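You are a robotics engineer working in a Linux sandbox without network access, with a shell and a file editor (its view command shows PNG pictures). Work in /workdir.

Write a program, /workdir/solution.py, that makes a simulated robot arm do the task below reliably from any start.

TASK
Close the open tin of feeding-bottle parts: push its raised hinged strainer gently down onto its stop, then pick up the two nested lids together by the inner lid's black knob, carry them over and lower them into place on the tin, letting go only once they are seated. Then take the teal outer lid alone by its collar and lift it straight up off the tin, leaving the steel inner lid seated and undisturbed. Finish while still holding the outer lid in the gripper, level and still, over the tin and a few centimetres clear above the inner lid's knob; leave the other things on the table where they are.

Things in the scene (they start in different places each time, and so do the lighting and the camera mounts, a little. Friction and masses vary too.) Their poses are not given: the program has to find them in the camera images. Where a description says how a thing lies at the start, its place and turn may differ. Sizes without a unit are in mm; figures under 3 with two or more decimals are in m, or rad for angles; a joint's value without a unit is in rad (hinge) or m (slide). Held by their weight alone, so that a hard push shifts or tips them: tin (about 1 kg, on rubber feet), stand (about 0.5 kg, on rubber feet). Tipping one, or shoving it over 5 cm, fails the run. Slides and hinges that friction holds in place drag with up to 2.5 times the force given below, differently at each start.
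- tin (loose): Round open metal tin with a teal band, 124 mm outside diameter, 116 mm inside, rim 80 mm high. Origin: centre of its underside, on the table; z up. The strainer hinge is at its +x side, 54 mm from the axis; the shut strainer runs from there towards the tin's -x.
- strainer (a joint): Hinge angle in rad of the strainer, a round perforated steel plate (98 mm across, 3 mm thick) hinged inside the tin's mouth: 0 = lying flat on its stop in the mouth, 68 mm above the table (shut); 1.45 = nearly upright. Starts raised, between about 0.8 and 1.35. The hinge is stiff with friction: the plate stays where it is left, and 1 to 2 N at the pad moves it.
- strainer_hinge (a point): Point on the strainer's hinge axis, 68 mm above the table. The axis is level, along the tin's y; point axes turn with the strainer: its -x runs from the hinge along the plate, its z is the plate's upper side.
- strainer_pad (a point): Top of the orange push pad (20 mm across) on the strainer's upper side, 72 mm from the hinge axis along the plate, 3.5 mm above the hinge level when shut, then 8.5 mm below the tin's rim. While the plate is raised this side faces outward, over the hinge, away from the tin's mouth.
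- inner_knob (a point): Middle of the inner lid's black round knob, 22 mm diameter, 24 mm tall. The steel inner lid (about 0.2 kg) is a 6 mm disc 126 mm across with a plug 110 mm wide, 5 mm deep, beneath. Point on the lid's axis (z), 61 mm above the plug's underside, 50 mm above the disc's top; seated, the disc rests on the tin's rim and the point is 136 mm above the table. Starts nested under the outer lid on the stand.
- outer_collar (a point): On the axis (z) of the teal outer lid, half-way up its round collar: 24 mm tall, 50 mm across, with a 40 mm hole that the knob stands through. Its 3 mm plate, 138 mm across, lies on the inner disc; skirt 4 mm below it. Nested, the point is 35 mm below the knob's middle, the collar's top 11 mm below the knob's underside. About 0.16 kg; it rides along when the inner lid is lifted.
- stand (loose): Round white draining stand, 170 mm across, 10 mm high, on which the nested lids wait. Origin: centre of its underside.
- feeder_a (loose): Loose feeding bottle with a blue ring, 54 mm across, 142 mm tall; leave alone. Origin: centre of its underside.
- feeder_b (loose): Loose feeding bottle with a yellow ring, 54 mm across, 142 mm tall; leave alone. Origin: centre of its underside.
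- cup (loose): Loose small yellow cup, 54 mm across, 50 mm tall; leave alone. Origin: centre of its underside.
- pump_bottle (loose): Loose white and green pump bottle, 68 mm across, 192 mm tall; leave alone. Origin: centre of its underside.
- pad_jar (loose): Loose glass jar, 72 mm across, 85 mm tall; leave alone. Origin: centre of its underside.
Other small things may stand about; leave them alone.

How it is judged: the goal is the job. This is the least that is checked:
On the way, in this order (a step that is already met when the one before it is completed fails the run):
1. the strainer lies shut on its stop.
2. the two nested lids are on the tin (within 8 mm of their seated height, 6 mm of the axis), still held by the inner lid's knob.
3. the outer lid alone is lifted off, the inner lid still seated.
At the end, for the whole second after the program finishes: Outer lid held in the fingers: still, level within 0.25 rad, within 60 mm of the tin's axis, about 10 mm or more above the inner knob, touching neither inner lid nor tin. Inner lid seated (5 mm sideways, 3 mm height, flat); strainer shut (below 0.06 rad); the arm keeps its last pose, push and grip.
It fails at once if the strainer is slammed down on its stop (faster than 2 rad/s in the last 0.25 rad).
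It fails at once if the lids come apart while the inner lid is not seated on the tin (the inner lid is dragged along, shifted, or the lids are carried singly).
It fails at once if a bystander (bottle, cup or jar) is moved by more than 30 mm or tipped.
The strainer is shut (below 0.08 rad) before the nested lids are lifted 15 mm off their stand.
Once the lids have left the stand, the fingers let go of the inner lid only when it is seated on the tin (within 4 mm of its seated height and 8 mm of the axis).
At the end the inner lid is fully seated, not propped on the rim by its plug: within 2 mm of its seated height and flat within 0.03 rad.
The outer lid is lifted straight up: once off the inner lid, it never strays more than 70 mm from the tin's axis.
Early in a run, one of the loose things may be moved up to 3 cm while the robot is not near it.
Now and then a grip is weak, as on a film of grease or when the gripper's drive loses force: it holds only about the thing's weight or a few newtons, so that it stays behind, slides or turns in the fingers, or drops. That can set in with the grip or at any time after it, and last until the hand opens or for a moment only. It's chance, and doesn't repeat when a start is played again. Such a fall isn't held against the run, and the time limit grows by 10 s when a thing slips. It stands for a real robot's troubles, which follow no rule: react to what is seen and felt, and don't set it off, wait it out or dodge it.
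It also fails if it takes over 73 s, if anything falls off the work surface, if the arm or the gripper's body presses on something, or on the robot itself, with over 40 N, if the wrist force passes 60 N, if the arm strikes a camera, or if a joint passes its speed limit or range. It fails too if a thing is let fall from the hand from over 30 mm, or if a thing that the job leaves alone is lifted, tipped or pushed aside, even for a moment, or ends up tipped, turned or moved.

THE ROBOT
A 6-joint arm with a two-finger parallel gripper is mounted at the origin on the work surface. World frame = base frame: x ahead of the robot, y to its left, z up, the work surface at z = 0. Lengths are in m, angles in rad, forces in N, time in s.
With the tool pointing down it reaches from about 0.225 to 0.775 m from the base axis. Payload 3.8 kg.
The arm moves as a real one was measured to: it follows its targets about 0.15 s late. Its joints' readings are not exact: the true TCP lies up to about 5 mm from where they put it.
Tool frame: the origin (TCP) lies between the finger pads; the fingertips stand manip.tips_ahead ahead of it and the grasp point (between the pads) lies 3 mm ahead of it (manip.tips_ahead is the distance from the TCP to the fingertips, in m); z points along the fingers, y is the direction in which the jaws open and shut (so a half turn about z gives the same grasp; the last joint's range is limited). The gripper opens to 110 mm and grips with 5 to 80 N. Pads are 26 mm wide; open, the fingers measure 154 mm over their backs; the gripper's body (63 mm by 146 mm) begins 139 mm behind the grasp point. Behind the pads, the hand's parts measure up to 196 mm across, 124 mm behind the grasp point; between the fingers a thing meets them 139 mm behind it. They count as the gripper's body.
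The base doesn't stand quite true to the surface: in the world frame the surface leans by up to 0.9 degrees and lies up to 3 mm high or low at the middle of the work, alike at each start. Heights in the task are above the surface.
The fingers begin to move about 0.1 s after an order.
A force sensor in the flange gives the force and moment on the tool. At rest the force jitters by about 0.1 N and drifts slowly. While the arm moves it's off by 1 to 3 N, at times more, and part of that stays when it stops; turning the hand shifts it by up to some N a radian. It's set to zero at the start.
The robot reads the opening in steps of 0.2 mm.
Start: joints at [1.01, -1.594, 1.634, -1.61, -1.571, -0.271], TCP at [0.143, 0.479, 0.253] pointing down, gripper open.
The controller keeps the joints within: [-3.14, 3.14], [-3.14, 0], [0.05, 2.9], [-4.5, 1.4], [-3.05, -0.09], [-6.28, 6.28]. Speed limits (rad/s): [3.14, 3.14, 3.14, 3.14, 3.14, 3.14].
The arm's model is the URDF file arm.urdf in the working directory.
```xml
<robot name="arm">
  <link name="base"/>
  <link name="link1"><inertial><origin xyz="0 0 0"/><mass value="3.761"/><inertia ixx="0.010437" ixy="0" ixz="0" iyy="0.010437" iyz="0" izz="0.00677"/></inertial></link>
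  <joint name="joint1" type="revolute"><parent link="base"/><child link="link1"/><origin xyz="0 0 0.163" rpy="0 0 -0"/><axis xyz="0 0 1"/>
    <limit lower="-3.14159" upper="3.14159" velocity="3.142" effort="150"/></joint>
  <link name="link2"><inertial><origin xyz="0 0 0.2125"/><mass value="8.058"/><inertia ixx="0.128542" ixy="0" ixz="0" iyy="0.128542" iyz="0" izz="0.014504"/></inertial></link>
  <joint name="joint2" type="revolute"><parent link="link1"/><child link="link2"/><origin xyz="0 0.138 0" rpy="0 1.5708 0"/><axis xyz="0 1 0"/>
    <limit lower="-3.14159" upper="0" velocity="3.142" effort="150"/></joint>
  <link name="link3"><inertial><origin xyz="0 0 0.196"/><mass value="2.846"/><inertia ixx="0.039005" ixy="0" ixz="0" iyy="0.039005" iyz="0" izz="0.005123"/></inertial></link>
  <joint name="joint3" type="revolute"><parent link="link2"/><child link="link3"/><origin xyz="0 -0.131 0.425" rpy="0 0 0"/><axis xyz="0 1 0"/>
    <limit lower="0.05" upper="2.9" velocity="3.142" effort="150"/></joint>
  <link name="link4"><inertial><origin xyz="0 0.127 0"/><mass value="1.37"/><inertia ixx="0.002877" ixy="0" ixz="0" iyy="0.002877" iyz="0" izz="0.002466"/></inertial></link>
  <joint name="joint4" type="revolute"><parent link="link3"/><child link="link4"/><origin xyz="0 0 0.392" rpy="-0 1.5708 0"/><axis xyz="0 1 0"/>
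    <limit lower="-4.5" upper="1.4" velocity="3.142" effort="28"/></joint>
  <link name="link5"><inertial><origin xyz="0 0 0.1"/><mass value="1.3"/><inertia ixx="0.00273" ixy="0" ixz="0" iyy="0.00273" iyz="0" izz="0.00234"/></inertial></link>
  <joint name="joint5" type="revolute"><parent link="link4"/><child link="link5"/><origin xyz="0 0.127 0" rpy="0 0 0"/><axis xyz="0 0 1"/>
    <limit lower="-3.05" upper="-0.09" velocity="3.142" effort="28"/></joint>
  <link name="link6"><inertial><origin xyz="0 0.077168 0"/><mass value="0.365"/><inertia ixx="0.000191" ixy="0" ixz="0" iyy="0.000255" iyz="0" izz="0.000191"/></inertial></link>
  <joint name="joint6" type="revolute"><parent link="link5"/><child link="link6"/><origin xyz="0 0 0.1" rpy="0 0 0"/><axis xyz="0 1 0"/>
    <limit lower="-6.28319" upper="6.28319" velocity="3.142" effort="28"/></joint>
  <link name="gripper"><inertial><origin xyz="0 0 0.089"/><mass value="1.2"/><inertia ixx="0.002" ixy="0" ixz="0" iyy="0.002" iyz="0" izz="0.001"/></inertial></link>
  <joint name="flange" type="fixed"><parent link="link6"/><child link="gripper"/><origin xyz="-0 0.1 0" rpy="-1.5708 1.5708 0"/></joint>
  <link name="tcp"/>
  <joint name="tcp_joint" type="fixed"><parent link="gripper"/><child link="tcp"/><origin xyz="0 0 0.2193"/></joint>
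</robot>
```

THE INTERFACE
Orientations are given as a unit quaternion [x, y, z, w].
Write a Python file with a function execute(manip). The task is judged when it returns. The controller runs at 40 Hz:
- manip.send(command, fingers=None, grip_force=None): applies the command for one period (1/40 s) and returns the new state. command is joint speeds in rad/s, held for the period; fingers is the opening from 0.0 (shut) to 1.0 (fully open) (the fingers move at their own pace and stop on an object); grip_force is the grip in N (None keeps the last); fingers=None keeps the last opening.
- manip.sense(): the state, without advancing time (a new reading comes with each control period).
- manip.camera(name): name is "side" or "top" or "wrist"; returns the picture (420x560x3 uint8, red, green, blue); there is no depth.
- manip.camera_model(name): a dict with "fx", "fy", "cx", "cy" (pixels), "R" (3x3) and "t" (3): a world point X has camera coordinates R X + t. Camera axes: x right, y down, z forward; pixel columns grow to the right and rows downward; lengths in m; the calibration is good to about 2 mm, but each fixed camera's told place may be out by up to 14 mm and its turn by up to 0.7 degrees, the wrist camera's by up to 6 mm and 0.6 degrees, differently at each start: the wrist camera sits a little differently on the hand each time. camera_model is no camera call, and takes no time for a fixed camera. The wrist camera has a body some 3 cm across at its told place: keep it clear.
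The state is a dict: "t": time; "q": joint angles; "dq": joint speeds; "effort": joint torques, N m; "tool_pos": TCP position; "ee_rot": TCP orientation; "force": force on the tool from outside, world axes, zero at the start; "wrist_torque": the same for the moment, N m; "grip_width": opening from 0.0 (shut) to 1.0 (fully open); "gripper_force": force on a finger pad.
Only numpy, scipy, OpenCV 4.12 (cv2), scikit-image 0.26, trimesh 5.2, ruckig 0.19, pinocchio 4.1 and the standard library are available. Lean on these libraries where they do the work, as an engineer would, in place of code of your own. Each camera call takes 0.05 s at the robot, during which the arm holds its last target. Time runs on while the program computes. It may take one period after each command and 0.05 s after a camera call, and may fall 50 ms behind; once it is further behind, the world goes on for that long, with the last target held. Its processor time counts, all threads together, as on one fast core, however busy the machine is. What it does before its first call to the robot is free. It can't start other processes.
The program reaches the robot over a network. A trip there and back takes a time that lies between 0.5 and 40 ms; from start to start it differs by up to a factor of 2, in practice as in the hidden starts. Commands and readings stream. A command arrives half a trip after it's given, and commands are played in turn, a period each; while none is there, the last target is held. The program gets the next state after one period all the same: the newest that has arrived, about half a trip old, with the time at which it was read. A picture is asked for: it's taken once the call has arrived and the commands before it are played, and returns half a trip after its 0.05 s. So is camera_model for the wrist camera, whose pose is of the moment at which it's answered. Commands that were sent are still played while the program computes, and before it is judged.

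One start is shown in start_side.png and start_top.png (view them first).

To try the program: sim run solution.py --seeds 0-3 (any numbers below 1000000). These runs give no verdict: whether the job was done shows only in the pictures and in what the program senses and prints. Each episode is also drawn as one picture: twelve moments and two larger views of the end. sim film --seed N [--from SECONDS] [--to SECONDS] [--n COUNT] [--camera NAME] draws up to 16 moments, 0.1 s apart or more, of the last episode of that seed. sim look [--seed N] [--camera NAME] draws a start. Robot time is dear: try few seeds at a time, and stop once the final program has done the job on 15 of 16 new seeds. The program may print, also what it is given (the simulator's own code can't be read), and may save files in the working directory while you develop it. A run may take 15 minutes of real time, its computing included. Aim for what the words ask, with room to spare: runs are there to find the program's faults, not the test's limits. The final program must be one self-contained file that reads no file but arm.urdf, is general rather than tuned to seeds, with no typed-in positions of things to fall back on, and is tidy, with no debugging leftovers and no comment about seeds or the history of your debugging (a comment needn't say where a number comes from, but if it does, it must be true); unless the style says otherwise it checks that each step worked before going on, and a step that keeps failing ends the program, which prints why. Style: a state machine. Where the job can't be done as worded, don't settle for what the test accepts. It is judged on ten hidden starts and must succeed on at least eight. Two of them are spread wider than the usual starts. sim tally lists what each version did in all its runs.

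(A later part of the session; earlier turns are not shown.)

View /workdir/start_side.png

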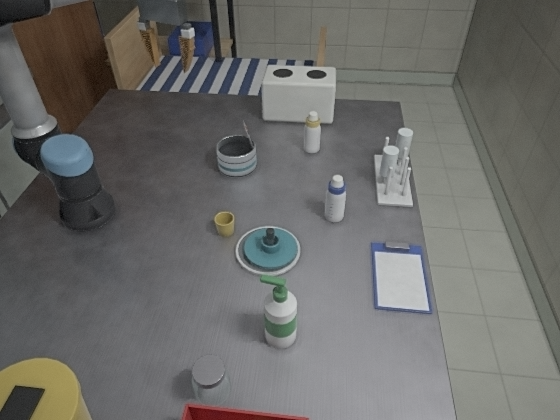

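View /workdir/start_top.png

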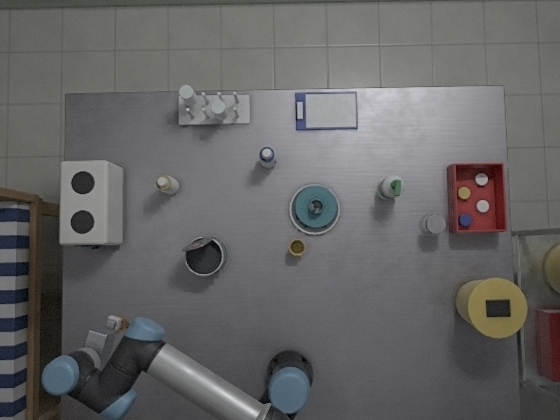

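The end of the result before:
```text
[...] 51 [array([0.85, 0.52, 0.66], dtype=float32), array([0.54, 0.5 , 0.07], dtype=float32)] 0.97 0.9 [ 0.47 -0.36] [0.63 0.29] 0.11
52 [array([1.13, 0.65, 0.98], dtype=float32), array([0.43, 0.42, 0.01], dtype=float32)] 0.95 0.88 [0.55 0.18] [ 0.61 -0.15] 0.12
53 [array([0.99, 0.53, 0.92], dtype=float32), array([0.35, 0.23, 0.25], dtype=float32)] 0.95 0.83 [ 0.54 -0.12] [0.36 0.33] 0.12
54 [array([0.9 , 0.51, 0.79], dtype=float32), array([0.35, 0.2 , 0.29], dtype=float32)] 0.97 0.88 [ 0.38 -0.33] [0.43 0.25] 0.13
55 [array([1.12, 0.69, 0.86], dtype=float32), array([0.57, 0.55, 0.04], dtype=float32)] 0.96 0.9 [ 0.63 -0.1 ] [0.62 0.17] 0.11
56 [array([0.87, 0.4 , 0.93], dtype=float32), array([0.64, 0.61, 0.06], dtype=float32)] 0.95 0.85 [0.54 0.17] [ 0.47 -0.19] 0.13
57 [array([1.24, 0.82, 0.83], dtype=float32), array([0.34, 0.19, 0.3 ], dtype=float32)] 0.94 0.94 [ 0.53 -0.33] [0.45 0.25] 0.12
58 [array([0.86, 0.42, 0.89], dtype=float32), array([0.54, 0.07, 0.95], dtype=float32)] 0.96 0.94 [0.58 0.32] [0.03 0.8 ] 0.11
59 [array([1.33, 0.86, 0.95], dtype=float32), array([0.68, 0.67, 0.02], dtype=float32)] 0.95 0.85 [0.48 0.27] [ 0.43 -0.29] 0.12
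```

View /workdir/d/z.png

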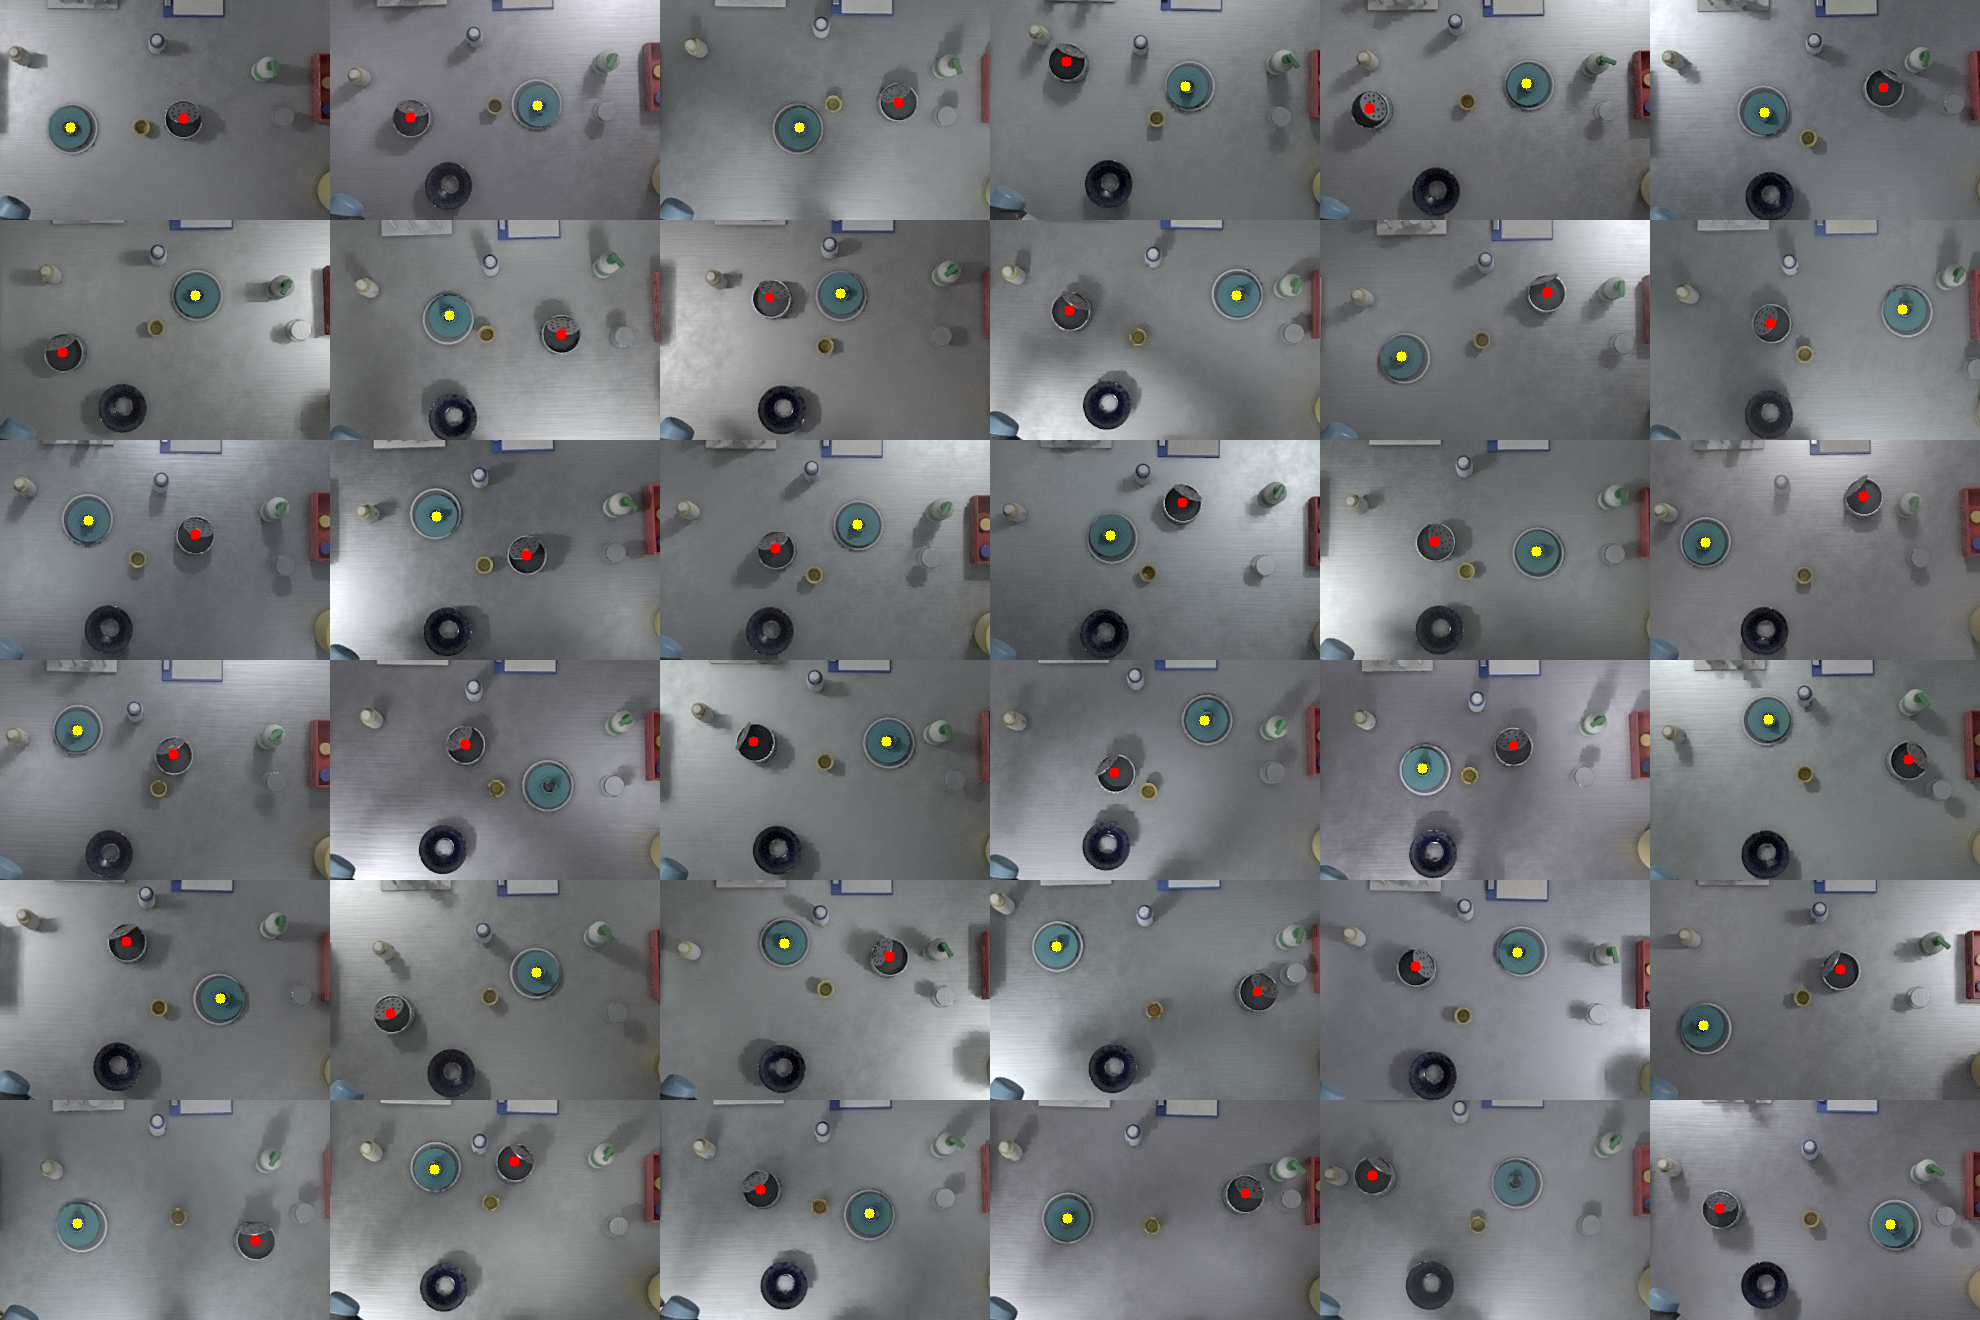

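```bash
cd /workdir; cat > solution.py <<'E'
"""Shut the tin's strainer, seat the nested lids on the tin, then lift the outer lid off.

The fixed cameras give rough places. Everything exact is measured with the wrist camera,
whose mount is calibrated on the way: sideways by turning the hand over the tin, in height
by touching the shut strainer. The hand always points down, so a pose is (x, y, z, yaw),
where yaw is the direction from the TCP to the wrist camera.
"""
from collections import Counter, namedtuple
from enum import Enum, auto

import cv2
import numpy as np
import pinocchio as pin
import ruckig
from scipy.ndimage import gaussian_filter1d
from scipy.optimize import least_squares
from scipy.spatial.transform import Rotation

DT = 1 / 40
UP = np.array([0.0, 0.0, 1.0])

# Hand.
FULL_OPENING = 0.110
FINGER_HALF_WIDTH = 0.013
KNOB_OPENING, COLLAR_OPENING = 0.056, 0.072
GRIP_FORCE, MAX_GRIP_FORCE = 40.0, 80.0

# Tin and strainer.
RIM_HEIGHT, RIM_INNER_RADIUS, RIM_OUTER_RADIUS = 0.080, 0.058, 0.062
BAND_HEIGHT = 0.026
HINGE_RADIUS, HINGE_BELOW_RIM = 0.054, 0.012
PLATE_MIDDLE, PLATE_RADIUS, PLATE_TOP = 0.052, 0.049, 0.0015
PAD_ALONG, PAD_RADIUS, PAD_TOP = 0.072, 0.010, 0.0035

# Lids. Their place is the centre of the outer lid's top face; heights count from there.
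LID_RADIUS = 0.069
LID_ABOVE_TABLE, LID_ABOVE_STAND, LID_ABOVE_RIM = 0.014, 0.024, 0.009
KNOB_DIAMETER, KNOB_UNDERSIDE, KNOB_TOP = 0.022, 0.035, 0.059
COLLAR_DIAMETER = 0.050
SKIRT_DEPTH, PLUG_DEPTH = 0.007, 0.005

# TCP heights at which the fingertips, and the carried lids, clear the tallest bottle.
TRAVEL_HEIGHT, CARRY_HEIGHT = 0.245, 0.285
TRIAL_LIFT = 0.008
FINAL_CLEARANCE = 0.035

Pace = namedtuple("Pace", "speed acceleration")
FAST, GENTLE, SLOW = Pace(0.45, 1.2), Pace(0.30, 0.8), Pace(0.05, 0.3)


class Failure(Exception):
    """The job cannot go on; the message says why."""


class Bumped(Exception):
    """A move met something that should not have been there."""


def heading(angle):
    """Level unit vector(s) at the given angle(s) from x."""
    angle = np.asarray(angle, float)
    return np.stack([np.cos(angle), np.sin(angle), np.zeros_like(angle)], -1)


def spokes(count):
    return heading(np.arange(count) * 2 * np.pi / count)


def level_distance(a, b):
    return np.linalg.norm(np.asarray(a)[..., :2] - np.asarray(b)[..., :2], axis=-1)


def tool_rotation(yaw):
    return np.column_stack([-heading(yaw), heading(yaw + np.pi / 2), -UP])


# ---------------------------------------------------------------------------- vision

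class View:
    """A picture and the pose of the camera that took it."""

    def __init__(self, image, model, rotation=None, origin=None):
        self.rgb = np.asarray(image, np.float32)
        self.matrix = np.array([[model["fx"], 0, model["cx"]],
                                [0, model["fy"], model["cy"]], [0, 0, 1]])
        self.rotation = np.asarray(model["R"]) if rotation is None else rotation
        self.origin = -self.rotation.T @ model["t"] if origin is None else origin

    def sample(self, channel, points):
        """Values of a one-channel picture at world points; zero outside the picture."""
        rays = (points - self.origin) @ (self.matrix @ self.rotation).T
        pixels = (rays[..., :2] / rays[..., 2:]).astype(np.float32)
        values = cv2.remap(channel, pixels.reshape(len(points), -1, 2), None, cv2.INTER_LINEAR)
        return values.reshape(points.shape[:-1])

    def grey(self):
        return cv2.transform(self.rgb, np.full((1, 3), 1 / 3)) + 15

    def brightness(self):
        return np.log(self.grey())

    def teal(self):
        red, green, blue = cv2.split(self.rgb)
        return np.maximum(np.minimum(green, blue) - red, -10)

    def orange(self):
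        red, _, blue = cv2.split(self.rgb)
        return np.clip((red - blue) / (red + 15) / 0.3, 0, 1)


class TableMap:
    """A grid over the arm's reach on which pictures are searched for rough places."""

    CELL = 0.003

    def __init__(self):
        x, y = np.meshgrid(np.arange(0, 0.88, self.CELL), np.arange(-0.8, 0.8, self.CELL),
                           indexing="ij")
        self.points = np.stack([x, y, np.zeros_like(x)], -1)
        radius = np.hypot(x, y)
        self.reachable = (radius > 0.225) & (radius < 0.775)

    def _layer(self, view, channel, height):
        return view.sample(channel, self.points + height * UP)

    def _beside(self, layer, offset):
        return np.roll(layer, tuple(-np.round(offset[:2] / self.CELL).astype(int)), (0, 1))

    def _peak(self, score):
        index = np.unravel_index(score.argmax(), score.shape)
        return self.points[index], score[index]

    def find_lids(self, view):
        """Middle of the lid-sized patch that is most fully teal, and its teal share."""
        blueness = np.abs(view.rgb[..., 2] - view.rgb[..., 1])
        teal = np.clip((view.teal() - 1.3 * blueness) / 12, 0, 1)
        size = round(1.6 * LID_RADIUS / self.CELL)
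        share = cv2.blur(self._layer(view, teal, LID_ABOVE_STAND), (size, size))
        return self._peak(share * self.reachable)

    def find_tins(self, top, side, lids, count=3):
        """Likely tin places, best first: a bright rim from above, a teal band from the side."""
        light = self._layer(top, top.brightness(), RIM_HEIGHT)
        rim = []
        for spoke in spokes(36):
            inside, on, outside = (self._beside(light, spoke * r) for r in (0.052, 0.060, 0.067))
            rim.append(np.clip(np.minimum(on - inside, on - outside + 0.15) / 0.25, -0.4, 1))

        teal = side.teal() / side.grey()
        below, on, above = (self._layer(side, teal, BAND_HEIGHT + d) for d in (-0.021, 0, 0.029))
        stripe = np.clip((on - np.maximum(below, above)) / 0.1, -1, 1)
        facing = np.arctan2(-side.rotation[2, 1], -side.rotation[2, 0])
        band = np.mean([self._beside(stripe, RIM_OUTER_RADIUS * spoke)
                        for spoke in heading(facing + np.linspace(-1, 1, 11))], 0)
        band = cv2.dilate(band, np.ones((25, 25), np.uint8))  # the two cameras disagree by cm

        score = (np.mean(rim, 0) + 0.5 * band) * self.reachable
        score[level_distance(self.points, lids) < 0.12] = 0
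        places = []
        for _ in range(count):
            places.append(self._peak(score)[0])
            score[level_distance(self.points, places[-1]) < 0.08] = 0
        return places


def search_circle(view, channel, guesses, radius, span):
    """Centre near one of the guesses at which the channel rises most across a level circle."""
    steps = np.arange(-span, span + 1e-6, 0.0025)
    grid = np.stack(np.meshgrid(steps, steps, [0.0]), -1).reshape(-1, 3)
    centres = np.concatenate([guess + grid for guess in guesses])
    inner, outer = (view.sample(channel, centres[:, None] + spokes(32) * (radius + d))
                    for d in (-0.003, 0.002))
    return centres[np.clip(outer - inner, -0.2, 0.5).mean(1).argmax()]


def fit_circle(view, channel, centre, radius, fit_height=True):
    """Fit a level circle of known radius to the channel's outward rise.

    Returns its centre and the share of its outline that was seen.
    """
    directions = spokes(120)
    free = 3 if fit_height else 2

    def misfit(values, rays, start):
        place = np.r_[values, start[free:]]
        hits = view.origin + rays * (place[2] - view.origin[2]) / rays[:, 2:]
        return 1000 * (level_distance(hits, place) - radius)

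    for reach in (0.006, 0.003, 0.002):
        radii = radius + np.arange(-reach, reach, 0.00025)
        points = centre + directions[:, None] * radii[:, None]
        slope = gaussian_filter1d(view.sample(channel, points), 2.5, order=1, mode="nearest")
        at, strength = slope.argmax(1), slope.max(1)
        edge = (strength > max(0.3 * np.median(strength), 0.006)) & (at > 0) & (at < len(radii) - 1)
        if edge.sum() < 20:
            return centre, 0.0
        rays = points[np.arange(len(at)), at][edge] - view.origin
        fit = least_squares(misfit, centre[:free], args=(rays, centre), loss="cauchy",
                            f_scale=100 * reach, x_scale=0.001, max_nfev=30)
        centre = np.r_[fit.x, centre[free:]]
    return centre, np.sum(np.abs(fit.fun) < 0.7) / len(directions)


def locate_rim(view, guess, span, fit_height=True):
    """Centre of the tin's rim, from the edge between its dark inside and bright top."""
    light = view.brightness()
    start = search_circle(view, light, [guess], RIM_INNER_RADIUS, span)
    centre, seen = fit_circle(view, light, start, RIM_INNER_RADIUS, fit_height)
    return centre if seen > 0.4 and abs(centre[2] - guess[2]) < 0.025 else None


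def locate_lid(view, guesses, span):
    """Centre of the outer lid's top face, from its teal outline."""
    not_teal = -view.teal() / 25
    start = search_circle(view, not_teal, guesses, LID_RADIUS, span)
    centre, seen = fit_circle(view, not_teal, start, LID_RADIUS)
    return centre if seen > 0.35 else None


def strainer_points(rim, yaw, angle, along, across, above):
    """World points from strainer coordinates: along the plate, across it and above it."""
    outward = HINGE_RADIUS - along * np.cos(angle) + above * np.sin(angle)
    height = -HINGE_BELOW_RIM + along * np.sin(angle) + above * np.cos(angle)
    return (rim + np.multiply(np.expand_dims(outward, -1), heading(yaw))
            + np.expand_dims(across, -1) * heading(yaw + np.pi / 2)
            + np.expand_dims(height, -1) * UP)


def fit_strainer(sightings, yaws, angles):
    """The tin's yaw and hinge angle that best explain the plate's outline and the orange pad.

    `sightings` are (view, rim centre) pairs. Also returns how well the pad matched, 0 to 1.
    """
    yaw, angle = (grid.reshape(-1, 1) for grid in np.meshgrid(yaws, angles))
    outline, around = heading(np.linspace(-2.3, 2.3, 24)), spokes(8)
    edge_score, pad_score = 0, 0
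    for view, rim in sightings:
        def ring(channel, middle, offsets, above):
            return view.sample(channel, strainer_points(
                rim, yaw, angle, middle + offsets[:, 0], offsets[:, 1], above))

        light, orange = cv2.GaussianBlur(view.brightness(), (0, 0), 0.8), view.orange()
        on, off = (ring(light, PLATE_MIDDLE, outline * (PLATE_RADIUS + d), PLATE_TOP)
                   for d in (-0.002, 0.003))
        edge_score += np.minimum(np.abs(on - off) / 0.3, 1).mean(1) / len(sightings)
        on, off = (ring(orange, PAD_ALONG, around * (PAD_RADIUS + d), PAD_TOP)
                   for d in (-0.003, 0.004))
        pad_score += (on - off).mean(1) / len(sightings)
    best = np.argmax(edge_score + pad_score)
    return yaw[best, 0], angle[best, 0], pad_score[best]


# ---------------------------------------------------------------------------- robot

class Robot:
    """Straight-line moves, touching, gripping and wrist pictures, the hand pointing down."""

    def __init__(self, manip):
        self.model = pin.buildModelFromUrdf("arm.urdf")
        self.data = self.model.createData()
        self.tcp = self.model.getFrameId("tcp")
        self.manip = manip
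        self.state = manip.sense()
        self.joints = np.array(self.state["q"])
        rotation = self._rotation()
        self.target = np.r_[self.position, np.arctan2(-rotation[1, 0], -rotation[0, 0])]
        self.opening, self.grip_force = FULL_OPENING, GRIP_FORCE

        self.lens = manip.camera_model("wrist")
        camera_axes = np.asarray(self.lens["R"]).T
        self.camera_axes = rotation.T @ camera_axes
        self.camera_place = rotation.T @ (-camera_axes @ self.lens["t"] - self.position)

    @property
    def position(self):
        return np.array(self.state["tool_pos"])

    @property
    def force(self):
        return np.array(self.state["force"])

    @property
    def width(self):
        return self.state["grip_width"] * FULL_OPENING

    def _rotation(self):
        return Rotation.from_quat(self.state["ee_rot"]).as_matrix()

    def _solve(self, pose, joints, iterations):
        """Newton steps towards the joints for a pose; returns them and the error left."""
        for _ in range(iterations):
            jacobian = pin.computeFrameJacobian(self.model, self.data, joints, self.tcp,
                                                pin.LOCAL_WORLD_ALIGNED)
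            frame = pin.updateFramePlacement(self.model, self.data, self.tcp)
            error = np.r_[pose[:3] - frame.translation,
                          pin.log3(tool_rotation(pose[3]) @ frame.rotation.T)]
            joints = joints + np.linalg.solve(jacobian, error)
        return joints, np.linalg.norm(error)

    def step(self, pose):
        """Command a pose for one period."""
        joints, error = self._solve(pose, self.joints, 3)
        speeds = (joints - self.joints) / DT
        if (error > 1e-4 or np.abs(speeds).max() > 2.9
                or np.any(joints < self.model.lowerPositionLimit)
                or np.any(joints > self.model.upperPositionLimit)):
            raise Failure(f"the arm cannot follow the path at {np.round(pose, 3)}")
        self.state = self.manip.send(speeds, fingers=self.opening / FULL_OPENING,
                                     grip_force=self.grip_force)
        self.joints, self.target = joints, np.array(pose, float)

    def wait(self, seconds):
        """Hold still; returns the mean force meanwhile."""
        forces = []
        for _ in range(round(seconds / DT)):
            self.step(self.target)
            forces.append(self.force)
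        return np.mean(forces, 0)

    def settle(self):
        """Wait until the arm has caught up with its target."""
        for _ in range(20):
            if (np.linalg.norm(self.position - self.target[:3]) < 0.0002
                    and np.abs(self.state["dq"]).max() < 0.01):
                return
            self.step(self.target)

    def follow(self, poses, force_limit=None):
        """Play poses, one a period. Backs off and raises Bumped if the force grows too much."""
        start_force, reached = self.force, [self.position]
        for pose in poses:
            self.step(pose)
            reached.append(self.position)
            if force_limit and np.linalg.norm(self.force - start_force) > force_limit:
                self._back_to(reached[max(len(reached) - 4, 0)])
                raise Bumped

    def _back_to(self, position):
        periods = 1 + int(np.linalg.norm(position - self.target[:3]) / 0.004)
        for pose in np.linspace(self.target, np.r_[position, self.target[3]], periods + 1)[1:]:
            self.step(pose)

    def move(self, position, yaw=None, pace=FAST, force_limit=None):
        """Go in a straight line."""
        goal = np.r_[position, self.target[3] if yaw is None else yaw]
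        length = max(np.linalg.norm(goal[:3] - self.target[:3]), 1e-4)
        turn = max(abs(goal[3] - self.target[3]), 1e-3)
        acceleration = min(pace.acceleration / length, 6.0 / turn)
        request, trajectory = ruckig.InputParameter(1), ruckig.Trajectory(1)
        request.current_position, request.target_position = [0.0], [1.0]
        request.max_velocity = [min(pace.speed / length, 1.7 / turn)]
        request.max_acceleration, request.max_jerk = [acceleration], [8 * acceleration]
        ruckig.Ruckig(1).calculate(request, trajectory)
        times = np.minimum(np.arange(DT, trajectory.duration + DT, DT), trajectory.duration)
        start = self.target
        self.follow((start + trajectory.at_time(t)[0][0] * (goal - start) for t in times),
                    force_limit)

    def move_to_height(self, height, pace=FAST, force_limit=None):
        self.move(np.r_[self.target[:2], height], pace=pace, force_limit=force_limit)

    def touch_down(self, lowest, free_force, threshold, speed):
        """Sink until pushed up by `threshold`; returns that TCP height, or None at `lowest`."""
        pressed = 0
        while self.position[2] > lowest and self.target[2] > lowest - 0.004:
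            self.step(self.target - [0, 0, speed * DT, 0])
            pressed = pressed + 1 if self.force[2] - free_force[2] > threshold else 0
            if pressed == 2:
                contact = self.position
                self._back_to(contact)
                return contact[2]
        return None

    def set_fingers(self, opening):
        """Open or shut the fingers and wait until they stand still."""
        self.opening = opening
        self.wait(0.2)
        for _ in range(20):
            before = self.width
            self.wait(0.1)
            if abs(self.width - before) < 0.0003:
                return

    def holds(self, diameter):
        return abs(self.width - diameter) < 0.005

    def look(self, name="wrist"):
        """Take a picture once the arm is at rest."""
        self.settle()
        image = self.manip.camera(name)
        if name != "wrist":
            return View(image, self.manip.camera_model(name))
        rotation = self._rotation()
        return View(image, self.lens, (rotation @ self.camera_axes).T,
                    self.position + rotation @ self.camera_place)


# ---------------------------------------------------------------------------- the job

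class State(Enum):
    SURVEY = auto()
    CALIBRATE = auto()
    AIM_AT_STRAINER = auto()
    PUSH_STRAINER = auto()
    MEASURE_TIN = auto()
    FIND_LIDS = auto()
    GRIP_KNOB = auto()
    CARRY_LIDS = auto()
    SEAT_LIDS = auto()
    RELEASE_LIDS = auto()
    GRIP_COLLAR = auto()
    LIFT_OUTER_LID = auto()
    DONE = auto()


class Job:
    """The state machine: each state's method acts, checks the result and names the next state."""

    MAX_VISITS = 5

    def __init__(self, manip):
        self.table = TableMap()
        self.robot = Robot(manip)
        self.tips_ahead = manip.tips_ahead
        self.visits = Counter()
        self.trouble = "none"
        self.tin_candidates = []
        self.rim = None              # centre of the tin's rim
        self.tin_yaw = None
        self.hinge_angle = None
        self.stop_height = None      # TCP height at which the strainer met its stop
        self.lookout = None          # TCP place from which the tin shows beside carried lids
        self.rim_from_lookout = None
        self.lid = None              # last known centre of the outer lid
        self.hold = None             # that centre relative to the TCP, while gripped

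    def run(self):
        state = State.SURVEY
        while state is not State.DONE:
            self.visits[state] += 1
            if self.visits[state] > self.MAX_VISITS:
                raise Failure(f"{state.name} keeps failing; last trouble: {self.trouble}")
            state = getattr(self, state.name.lower())()

    def retry(self, state, trouble):
        self.trouble = trouble
        print(f"{self.robot.state['t']:.1f} s: {trouble}; going to {state.name}")
        return state

    def hover_over(self, place, yaw=None, height=TRAVEL_HEIGHT):
        """Rise clear of everything, then move above a place."""
        if self.robot.target[2] < height - 0.015:
            self.robot.move_to_height(height)
        self.robot.move(np.r_[place[:2], height], yaw)

    def see_held_lid(self, diameter):
        """Update the lid's place and hold from a picture; returns how far it has slipped."""
        robot = self.robot
        view = robot.look()
        guesses = [robot.position + self.hold - drop * UP for drop in (0, 0.01, 0.02)]
        lid = locate_lid(view, guesses, 0.0075)
        if lid is None or not robot.holds(diameter):
            return np.inf
        slip = np.linalg.norm(lid - robot.position - self.hold)
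        self.lid, self.hold = lid, lid - robot.position
        return slip

    def grip_lid(self, tips_above_lid, opening, diameter):
        """Reach down, grip and try a short lift. Returns what went wrong, or None."""
        robot = self.robot
        grasp = self.lid + (tips_above_lid + self.tips_ahead) * UP
        robot.opening, robot.grip_force = opening, GRIP_FORCE
        try:
            robot.move(grasp, pace=SLOW, force_limit=15)
            robot.follow([robot.target] * 6, force_limit=15)
        except Bumped:
            return "the fingers bumped into something"
        robot.set_fingers(0.0)
        self.hold = self.lid - robot.position
        if self.see_held_lid(diameter) > 0.01:
            trouble = f"the fingers shut to {1000 * robot.width:.0f} mm without a proper hold"
        else:
            resting_height = self.lid[2]
            robot.move(grasp + TRIAL_LIFT * UP, pace=SLOW)
            if self.see_held_lid(diameter) < 0.002:
                return None
            trouble = "the lid slipped in the trial lift"
            risen = np.clip(self.lid[2] - resting_height, 0, TRIAL_LIFT)
            robot.move_to_height(robot.target[2] - risen, SLOW)
            robot.settle()
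        robot.set_fingers(opening)
        return trouble

    def survey(self):
        """Find the rough places of the lids and the tin with the fixed cameras."""
        top, side = self.robot.look("top"), self.robot.look("side")
        self.lid, share = self.table.find_lids(top)
        if share < 0.2:
            return self.retry(State.SURVEY, "no teal lid in the top picture")
        self.tin_candidates = self.table.find_tins(top, side, self.lid)
        return State.CALIBRATE

    def calibrate(self):
        """Turn the hand over the tin: where the rim seems to wander gives the camera's offset.

        Pictures are taken until three in a row agree, as the tin may be moved meanwhile.
        """
        robot = self.robot
        if not self.tin_candidates:
            raise Failure("none of the likely places holds the tin")
        place = self.tin_candidates.pop(0) + RIM_HEIGHT * UP
        sightings, yaws = [], []
        for yaw in (0.9, 0.0, -0.9) * 3:
            self.hover_over(place, yaw)
            view = robot.look()
            rim = locate_rim(view, place, 0.07)
            if rim is None:
                if yaw < 0 and not sightings:
                    break
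                continue
            if level_distance(rim, place) > 0.012:
                place = rim
            sightings, yaws = sightings[-2:] + [(view, rim)], yaws[-2:] + [yaw]
            if len(set(yaws)) < 3:
                continue
            # Seen rim = true rim - tool rotation @ camera offset, in x and y.
            design = np.vstack([np.c_[np.eye(2), -tool_rotation(y)[:2, :2]] for y in yaws])
            seen = np.concatenate([rim[:2] for _, rim in sightings])
            solution = np.linalg.lstsq(design, seen)[0]
            if np.linalg.norm(design @ solution - seen) < 0.001:
                self.tin_yaw, self.hinge_angle, pad_match = fit_strainer(
                    sightings, np.arange(-np.pi, np.pi, 0.08), np.arange(0.6, 1.5, 0.04))
                if pad_match < 0.1:
                    break
                robot.camera_place[:2] += solution[2:]
                self.rim = np.r_[solution[:2], np.mean([rim[2] for _, rim in sightings])]
                return State.AIM_AT_STRAINER
        return self.retry(State.CALIBRATE, "no tin with a raised strainer under the hand")

    def aim_at_strainer(self):
        """Face the strainer's upper side and measure how it stands."""
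        robot = self.robot
        robot.opening = FULL_OPENING
        self.hover_over(self.rim, self.tin_yaw)
        view = robot.look()
        rim = locate_rim(view, self.rim, 0.04)
        if rim is None:
            return self.retry(State.AIM_AT_STRAINER, "the tin's rim is not in sight")
        yaw, angle, pad_match = fit_strainer(
            [(view, rim)], self.tin_yaw + np.arange(-0.6, 0.6, 0.025), np.arange(0, 1.5, 0.02))
        turned = abs(yaw - self.tin_yaw)
        self.rim, self.tin_yaw, self.hinge_angle = rim, yaw, angle
        if pad_match < 0.25 or turned > 0.45:
            return self.retry(State.AIM_AT_STRAINER, "the strainer's pad is not seen squarely")
        return State.PUSH_STRAINER

    def push_strainer(self):
        """Lead the pad along its arc with the edge of the shut fingertips, then feel the stop."""
        robot = self.robot
        last_angle, turn_rate = 0.17, 0.5

        def pushing_pose(angle):
            # Creeping towards the hinge makes finger friction hold the tin down, not tip it.
            along = PAD_ALONG + 0.004 * angle
            edge = strainer_points(self.rim, self.tin_yaw, angle, along, 0.0, PAD_TOP)
            tcp = edge + FINGER_HALF_WIDTH * heading(self.tin_yaw) + self.tips_ahead * UP
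            return np.r_[tcp, self.tin_yaw]

        first_angle = self.hinge_angle + 0.06 + 0.12 * np.cos(self.hinge_angle)
        start = pushing_pose(first_angle)
        robot.opening = 0.0
        self.hover_over(start, self.tin_yaw)
        robot.set_fingers(0.0)
        try:
            robot.move(start[:3], pace=Pace(0.12, 0.5), force_limit=12)
            robot.settle()
            free_force = robot.wait(0.1)
            periods = max(round((first_angle - last_angle) / turn_rate / DT), 2)
            robot.follow(map(pushing_pose, np.linspace(first_angle, last_angle, periods)), 15)
        except Bumped:
            return self.retry(State.AIM_AT_STRAINER, "the strainer did not give way")
        self.stop_height = robot.touch_down(pushing_pose(0.0)[2] - 0.012, free_force, 9.0, 0.008)
        if self.stop_height is None:
            return self.retry(State.AIM_AT_STRAINER, "the strainer's stop was not felt")
        return State.MEASURE_TIN

    def measure_tin(self):
        """Check the strainer and measure the rim from where the hand will seat the lids."""
        robot = self.robot
        robot.move(self.rim + (LID_ABOVE_RIM + KNOB_UNDERSIDE + self.tips_ahead) * UP, pace=GENTLE)
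        robot.opening = COLLAR_OPENING
        robot.move(robot.target[:3], yaw=0.0)
        robot.set_fingers(COLLAR_OPENING)
        view = robot.look()
        rim = locate_rim(view, self.rim, 0.025)
        if rim is None:
            return self.retry(State.AIM_AT_STRAINER, "the tin's rim is not in sight")
        _, angle, pad_match = fit_strainer(
            [(view, rim)], self.tin_yaw + np.arange(-0.4, 0.4, 0.04), np.arange(0, 0.8, 0.02))
        felt_rim_height = self.stop_height - self.tips_ahead - PAD_TOP + HINGE_BELOW_RIM
        if pad_match < 0.25 or angle > 0.12 or abs(felt_rim_height - rim[2]) > 0.01:
            return self.retry(State.AIM_AT_STRAINER, "the strainer does not lie shut")
        robot.camera_place[2] -= felt_rim_height - rim[2]
        self.rim = np.r_[rim[:2], felt_rim_height]

        self.lookout = np.array([rim[0], rim[1] - np.copysign(0.19, rim[1]), CARRY_HEIGHT])
        robot.move_to_height(TRAVEL_HEIGHT)
        robot.opening = FULL_OPENING
        robot.move(self.lookout)
        self.rim_from_lookout = locate_rim(robot.look(), self.rim, 0.015, fit_height=False)
        return State.FIND_LIDS

    def find_lids(self):
        """Measure the lids from above, wherever they lie."""
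        robot = self.robot
        robot.opening = FULL_OPENING
        self.hover_over(self.lid, 0.0)
        view = robot.look()
        rough, share = self.table.find_lids(view)
        if share < 0.2:
            self.lid, share = self.table.find_lids(robot.look("top"))
            if share < 0.2:
                self.lid = self.lookout
            return self.retry(State.FIND_LIDS, "the lids are not under the hand")
        heights = LID_ABOVE_TABLE, LID_ABOVE_STAND + 0.005, RIM_HEIGHT + LID_ABOVE_RIM
        ray = rough + LID_ABOVE_STAND * UP - view.origin
        guesses = [view.origin + ray * (height - view.origin[2]) / ray[2] for height in heights]
        lid = locate_lid(view, guesses, 0.025)
        if lid is None or level_distance(lid, robot.position) > 0.07:
            self.lid = rough
            return self.retry(State.FIND_LIDS, "the lids are not seen well from here")
        self.lid = lid
        return State.GRIP_KNOB

    def grip_knob(self):
        """Take both lids by the knob, after a closer look from just above it."""
        robot = self.robot
        robot.opening = KNOB_OPENING
        if level_distance(self.lid, robot.position) > 0.015:
            self.hover_over(self.lid)
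        robot.move(self.lid + (KNOB_TOP + 0.012 + self.tips_ahead) * UP)
        lid = locate_lid(robot.look(), [self.lid], 0.035)
        if lid is None:
            return self.retry(State.FIND_LIDS, "the lids are not where they were")
        self.lid = lid
        if level_distance(lid, robot.position) > 0.005:
            robot.move(np.r_[lid[:2], robot.target[2]], pace=SLOW)
        trouble = self.grip_lid(KNOB_UNDERSIDE - 0.005, KNOB_OPENING, KNOB_DIAMETER)
        return self.retry(State.GRIP_KNOB, trouble) if trouble else State.CARRY_LIDS

    def carry_lids(self):
        """Carry the lids over the tin, checking on the way that it has stayed in place."""
        robot = self.robot

        def carry_to(place):
            robot.move(place, pace=GENTLE)
            if robot.holds(KNOB_DIAMETER):
                self.lid = robot.target[:3] + self.hold
            return robot.holds(KNOB_DIAMETER)

        if not (carry_to(np.r_[robot.target[:2], CARRY_HEIGHT]) and carry_to(self.lookout)):
            return self.retry(State.FIND_LIDS, "the lids fell")
        rim = locate_rim(robot.look(), self.rim, 0.04, fit_height=False)
        if rim is not None and self.rim_from_lookout is not None:
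            if level_distance(rim, self.rim_from_lookout) > 0.002:
                self.rim, self.rim_from_lookout = self.rim + rim - self.rim_from_lookout, rim
        above_seat = self.rim + (LID_ABOVE_RIM + 0.03) * UP - self.hold
        if not (carry_to(np.r_[above_seat[:2], CARRY_HEIGHT]) and carry_to(above_seat)):
            return self.retry(State.FIND_LIDS, "the lids fell")
        return State.SEAT_LIDS

    def seat_lids(self):
        """Lower the lids by feel; if the plug lands on the rim, try again a little aside."""
        robot = self.robot
        seat = self.rim + LID_ABOVE_RIM * UP
        for aside in [np.zeros(3), *0.003 * spokes(4)]:
            slip = self.see_held_lid(KNOB_DIAMETER)
            if slip == np.inf:
                return self.retry(State.FIND_LIDS, "the lids fell")
            if slip > 0.002:
                robot.grip_force = MAX_GRIP_FORCE
            seated_tcp = seat + aside - self.hold
            robot.move(seated_tcp + (PLUG_DEPTH + 0.003) * UP, pace=SLOW)
            robot.settle()
            robot.touch_down(seated_tcp[2] - 0.003, robot.wait(0.1), 5.0, 0.008)
            if self.see_held_lid(KNOB_DIAMETER) == np.inf:
                return self.retry(State.FIND_LIDS, "the lids fell")
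            if self.lid[2] - seat[2] < 0.002:
                return State.RELEASE_LIDS
            robot.move_to_height(robot.target[2] + PLUG_DEPTH, SLOW)
        return self.retry(State.CARRY_LIDS, "the plug does not enter the tin")

    def release_lids(self):
        """Let go and check that the lids lie in their seat."""
        robot = self.robot
        robot.set_fingers(COLLAR_OPENING)
        lid = locate_lid(robot.look(), [self.lid], 0.01)
        if lid is None:
            return self.retry(State.FIND_LIDS, "the lids are not in sight after letting go")
        self.lid = lid
        if lid[2] - self.rim[2] - LID_ABOVE_RIM > 0.002 or level_distance(lid, self.rim) > 0.006:
            return self.retry(State.GRIP_KNOB, "the lids are not fully seated")
        return State.GRIP_COLLAR

    def grip_collar(self):
        """Take the outer lid alone by its collar."""
        robot = self.robot
        if self.visits[State.GRIP_COLLAR] > 1:
            robot.set_fingers(COLLAR_OPENING)
            lid = locate_lid(robot.look(), [self.rim + LID_ABOVE_RIM * UP], 0.02)
            if lid is None:
                return self.retry(State.GRIP_COLLAR, "the outer lid does not lie level on the tin")
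            self.lid = lid
            robot.move(np.r_[lid[:2], robot.target[2]], pace=SLOW)
        trouble = self.grip_lid(0.005, COLLAR_OPENING, COLLAR_DIAMETER)
        return self.retry(State.GRIP_COLLAR, trouble) if trouble else State.LIFT_OUTER_LID

    def lift_outer_lid(self):
        """Lift straight up until clear of the knob, and check that the lid stays put in the hand."""
        robot = self.robot
        goal = self.rim[2] + LID_ABOVE_RIM + KNOB_TOP + FINAL_CLEARANCE + SKIRT_DEPTH
        robot.move_to_height(goal - self.hold[2], Pace(0.10, 0.4))
        slip = self.see_held_lid(COLLAR_DIAMETER)
        if slip < 0.002:
            robot.wait(0.5)
            slip = self.see_held_lid(COLLAR_DIAMETER)
            if slip < 0.001:
                return State.DONE
        if slip < np.inf:
            seated_height = self.rim[2] + LID_ABOVE_RIM - self.hold[2]
            robot.move_to_height(seated_height + 0.012, Pace(0.15, 0.6))
            robot.settle()
            robot.touch_down(seated_height - 0.001, robot.wait(0.1), 4.0, 0.012)
        return self.retry(State.GRIP_COLLAR, "the outer lid slipped")


def execute(manip):
    try:
        Job(manip).run()
    except Failure as failure:
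        print(f"Stopped: {failure}")
    else:
        print("Done: the outer lid is held above the closed tin.")
E
cat > devtail.py <<'E'


# ---- dev recorder
import pickle, time, os
np.set_printoptions(precision=1,suppress=True,linewidth=160)
_L=dict(s=[],im=[],ev=[],cur='');_J=[None]
def _t(): return round(_J[0].robot.state['t'],2)
_fc=fit_circle
def fit_circle(v,ch,c,r,fit_height=True):
    o=_fc(v,ch,c,r,fit_height); _L['ev'].append(f"  {_t()} circ r{r} {o[0]*1000} seen {o[1]:.2f} rel {(o[0]-_J[0].robot.position)*1000} w {_J[0].robot.width*1000:.1f} gf {_J[0].robot.state['gripper_force']:.0f} fz {_J[0].robot.force[2]:.1f}"); return o
_fs=fit_strainer
def fit_strainer(*a):
    o=_fs(*a); _L['ev'].append(f"  {_t()} strainer {o[0]:.2f} {o[1]:.2f} {o[2]:.2f}"); return o
_st=Robot.step
def _step(self,p):
    _st(self,p); _L['s'].append((self.state,self.target,_L['cur']))
    if 'INJECT' in globals(): INJECT(self,_J[0],_L['cur'])
Robot.step=_step
_lk=Robot.look
def _look(self,name='wrist'):
    v=_lk(self,name); _L['im'].append((_t(),_L['cur'],name,v.rgb.astype(np.uint8),v.matrix,v.rotation,v.origin)); return v
Robot.look=_look
_td=Robot.touch_down
def _touch(self,*a):
    o=_td(self,*a); _L['ev'].append(f"  {_t()} touch {o} lowest {a[0]:.4f}"); return o
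Robot.touch_down=_touch
def _wrap(n):
    f=getattr(Job,n)
    def g(self):
        _J[0]=self;_L['cur']=n;_L['ev'].append(f"{_t()} {n} cam {self.robot.camera_place*1000}"); return f(self)
    setattr(Job,n,g)
for _s in State:
    if _s is not State.DONE: _wrap(_s.name.lower())
_ex=execute
def execute(m):
    try: _ex(m)
    finally:
        j=_J[0];name='d/r_%d_%d'%(time.time()%100000,abs(j.rim[1])*1000 if j.rim is not None else 0)
        open(name+'.txt','w').write('\n'.join(_L['ev'])+'\n'); pickle.dump(_L,open(name+'.pkl','wb')); print(name,_t())
E
cat solution.py devtail.py > dev.py; sim run dev.py --seeds 4; cat d/r_*.txt
```

```text
seed 4: ran (36.62 s, 0.12 s of it while the program computed)
  peaks (forces smoothed over 0.04 s; joint_speed as a share of its limit): {'wrist_N': 11.63, 'joint_speed': 0.53}
  printed:
    Done: the outer lid is held above the closed tin.
    d/r_22242_309 35.27
seed 4 drawn, picture: /workdir/pics/film_6_4.png
1 run
0.0 survey cam [ -75.8    4.9 -199.6]
0.0 calibrate cam [ -75.8    4.9 -199.6]
  2.87 circ r0.058 [ 514.9 -308.6   76.6] seen 0.82 rel [  32.   -18.8 -168.4] w 110.1 gf 0 fz -0.1
  4.17 circ r0.058 [ 514.5 -309.3   76. ] seen 0.73 rel [  -0.4   -0.6 -169. ] w 110.1 gf 0 fz 0.0
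  5.47 circ r0.058 [ 514.8 -309.6   76.6] seen 0.79 rel [  -0.1   -0.9 -168.4] w 110.1 gf 0 fz -0.2
  5.47 strainer -0.98 1.32 0.40
5.47 aim_at_strainer cam [ -75.3    5.  -199.6]
  6.17 circ r0.058 [ 514.5 -309.2   76.5] seen 0.78 rel [   0.2   -0.1 -168.5] w 110.1 gf 0 fz -0.3
  6.17 strainer -0.98 1.30 0.82
6.17 push_strainer cam [ -75.3    5.  -199.6]
  12.4 touch 0.09237239570932185 lowest 0.0780
12.4 measure_tin cam [ -75.3    5.  -199.6]
  14.35 circ r0.058 [ 514.1 -309.1   76.5] seen 0.78 rel [ -0.4   0.1 -66. ] w 72.0 gf 0 fz -0.3
  14.35 strainer -1.10 0.00 0.98
  16.32 circ r0.058 [ 518.9 -308.5   78.9] seen 0.99 rel [   4.8 -189.2 -206.1] w 110.1 gf 0 fz -0.4
16.32 find_lids cam [ -75.3    5.  -202. ]
  17.77 circ r0.069 [648.1 130.9  20.8] seen 0.97 rel [  12.2   -1.9 -224.2] w 110.1 gf 0 fz 0.1
17.77 grip_knob cam [ -75.3    5.  -202. ]
  18.9 circ r0.069 [647.8 130.4  21. ] seen 0.78 rel [ -0.2  -0.5 -92.9] w 55.9 gf 0 fz 0.4
  20.63 circ r0.069 [647.7 130.2  21.8] seen 0.69 rel [ -0.1  -0.3 -51.2] w 18.3 gf 40 fz 0.3
  21.66 circ r0.069 [647.4 130.2  29.4] seen 0.68 rel [ -0.2  -0.2 -51.1] w 18.3 gf 40 fz -4.5
21.66 carry_lids cam [ -75.3    5.  -202. ]
  24.86 circ r0.058 [ 518.9 -308.7   78.9] seen 0.98 rel [   4.9 -189.6 -205.8] w 18.3 gf 40 fz -4.4
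26.96 seat_lids cam [ -75.3    5.  -202. ]
  27.46 circ r0.069 [ 513.9 -308.9  116.9] seen 0.66 rel [ -0.2  -0.1 -51.6] w 18.3 gf 40 fz -3.6
  30.26 touch 0.13729365410270827 lowest 0.1365
  30.31 circ r0.069 [ 514.  -309.6   85.6] seen 0.69 rel [ -0.4  -0.5 -51.7] w 18.3 gf 40 fz 4.3
30.31 release_lids cam [ -75.3    5.  -202. ]
  30.96 circ r0.069 [ 514.  -309.6   85.2] seen 0.79 rel [ -0.3  -0.6 -52.1] w 72.0 gf 0 fz -0.0
30.96 grip_collar cam [ -75.3    5.  -202. ]
  32.26 circ r0.069 [ 514.  -310.    85.5] seen 0.71 rel [  0.   -0.4 -26.8] w 46.6 gf 40 fz 0.7
  33.07 circ r0.069 [ 514.  -309.9   93.3] seen 0.71 rel [  0.   -0.4 -26.7] w 46.6 gf 40 fz -1.8
33.07 lift_outer_lid cam [ -75.3    5.  -202. ]
  34.72 circ r0.069 [ 514.  -309.9  188.6] seen 0.71 rel [ -0.   -0.4 -26.8] w 46.6 gf 40 fz -1.9
  35.27 circ r0.069 [ 513.9 -309.9  188.7] seen 0.71 rel [ -0.   -0.4 -26.8] w 46.6 gf 40 fz -2.0
```

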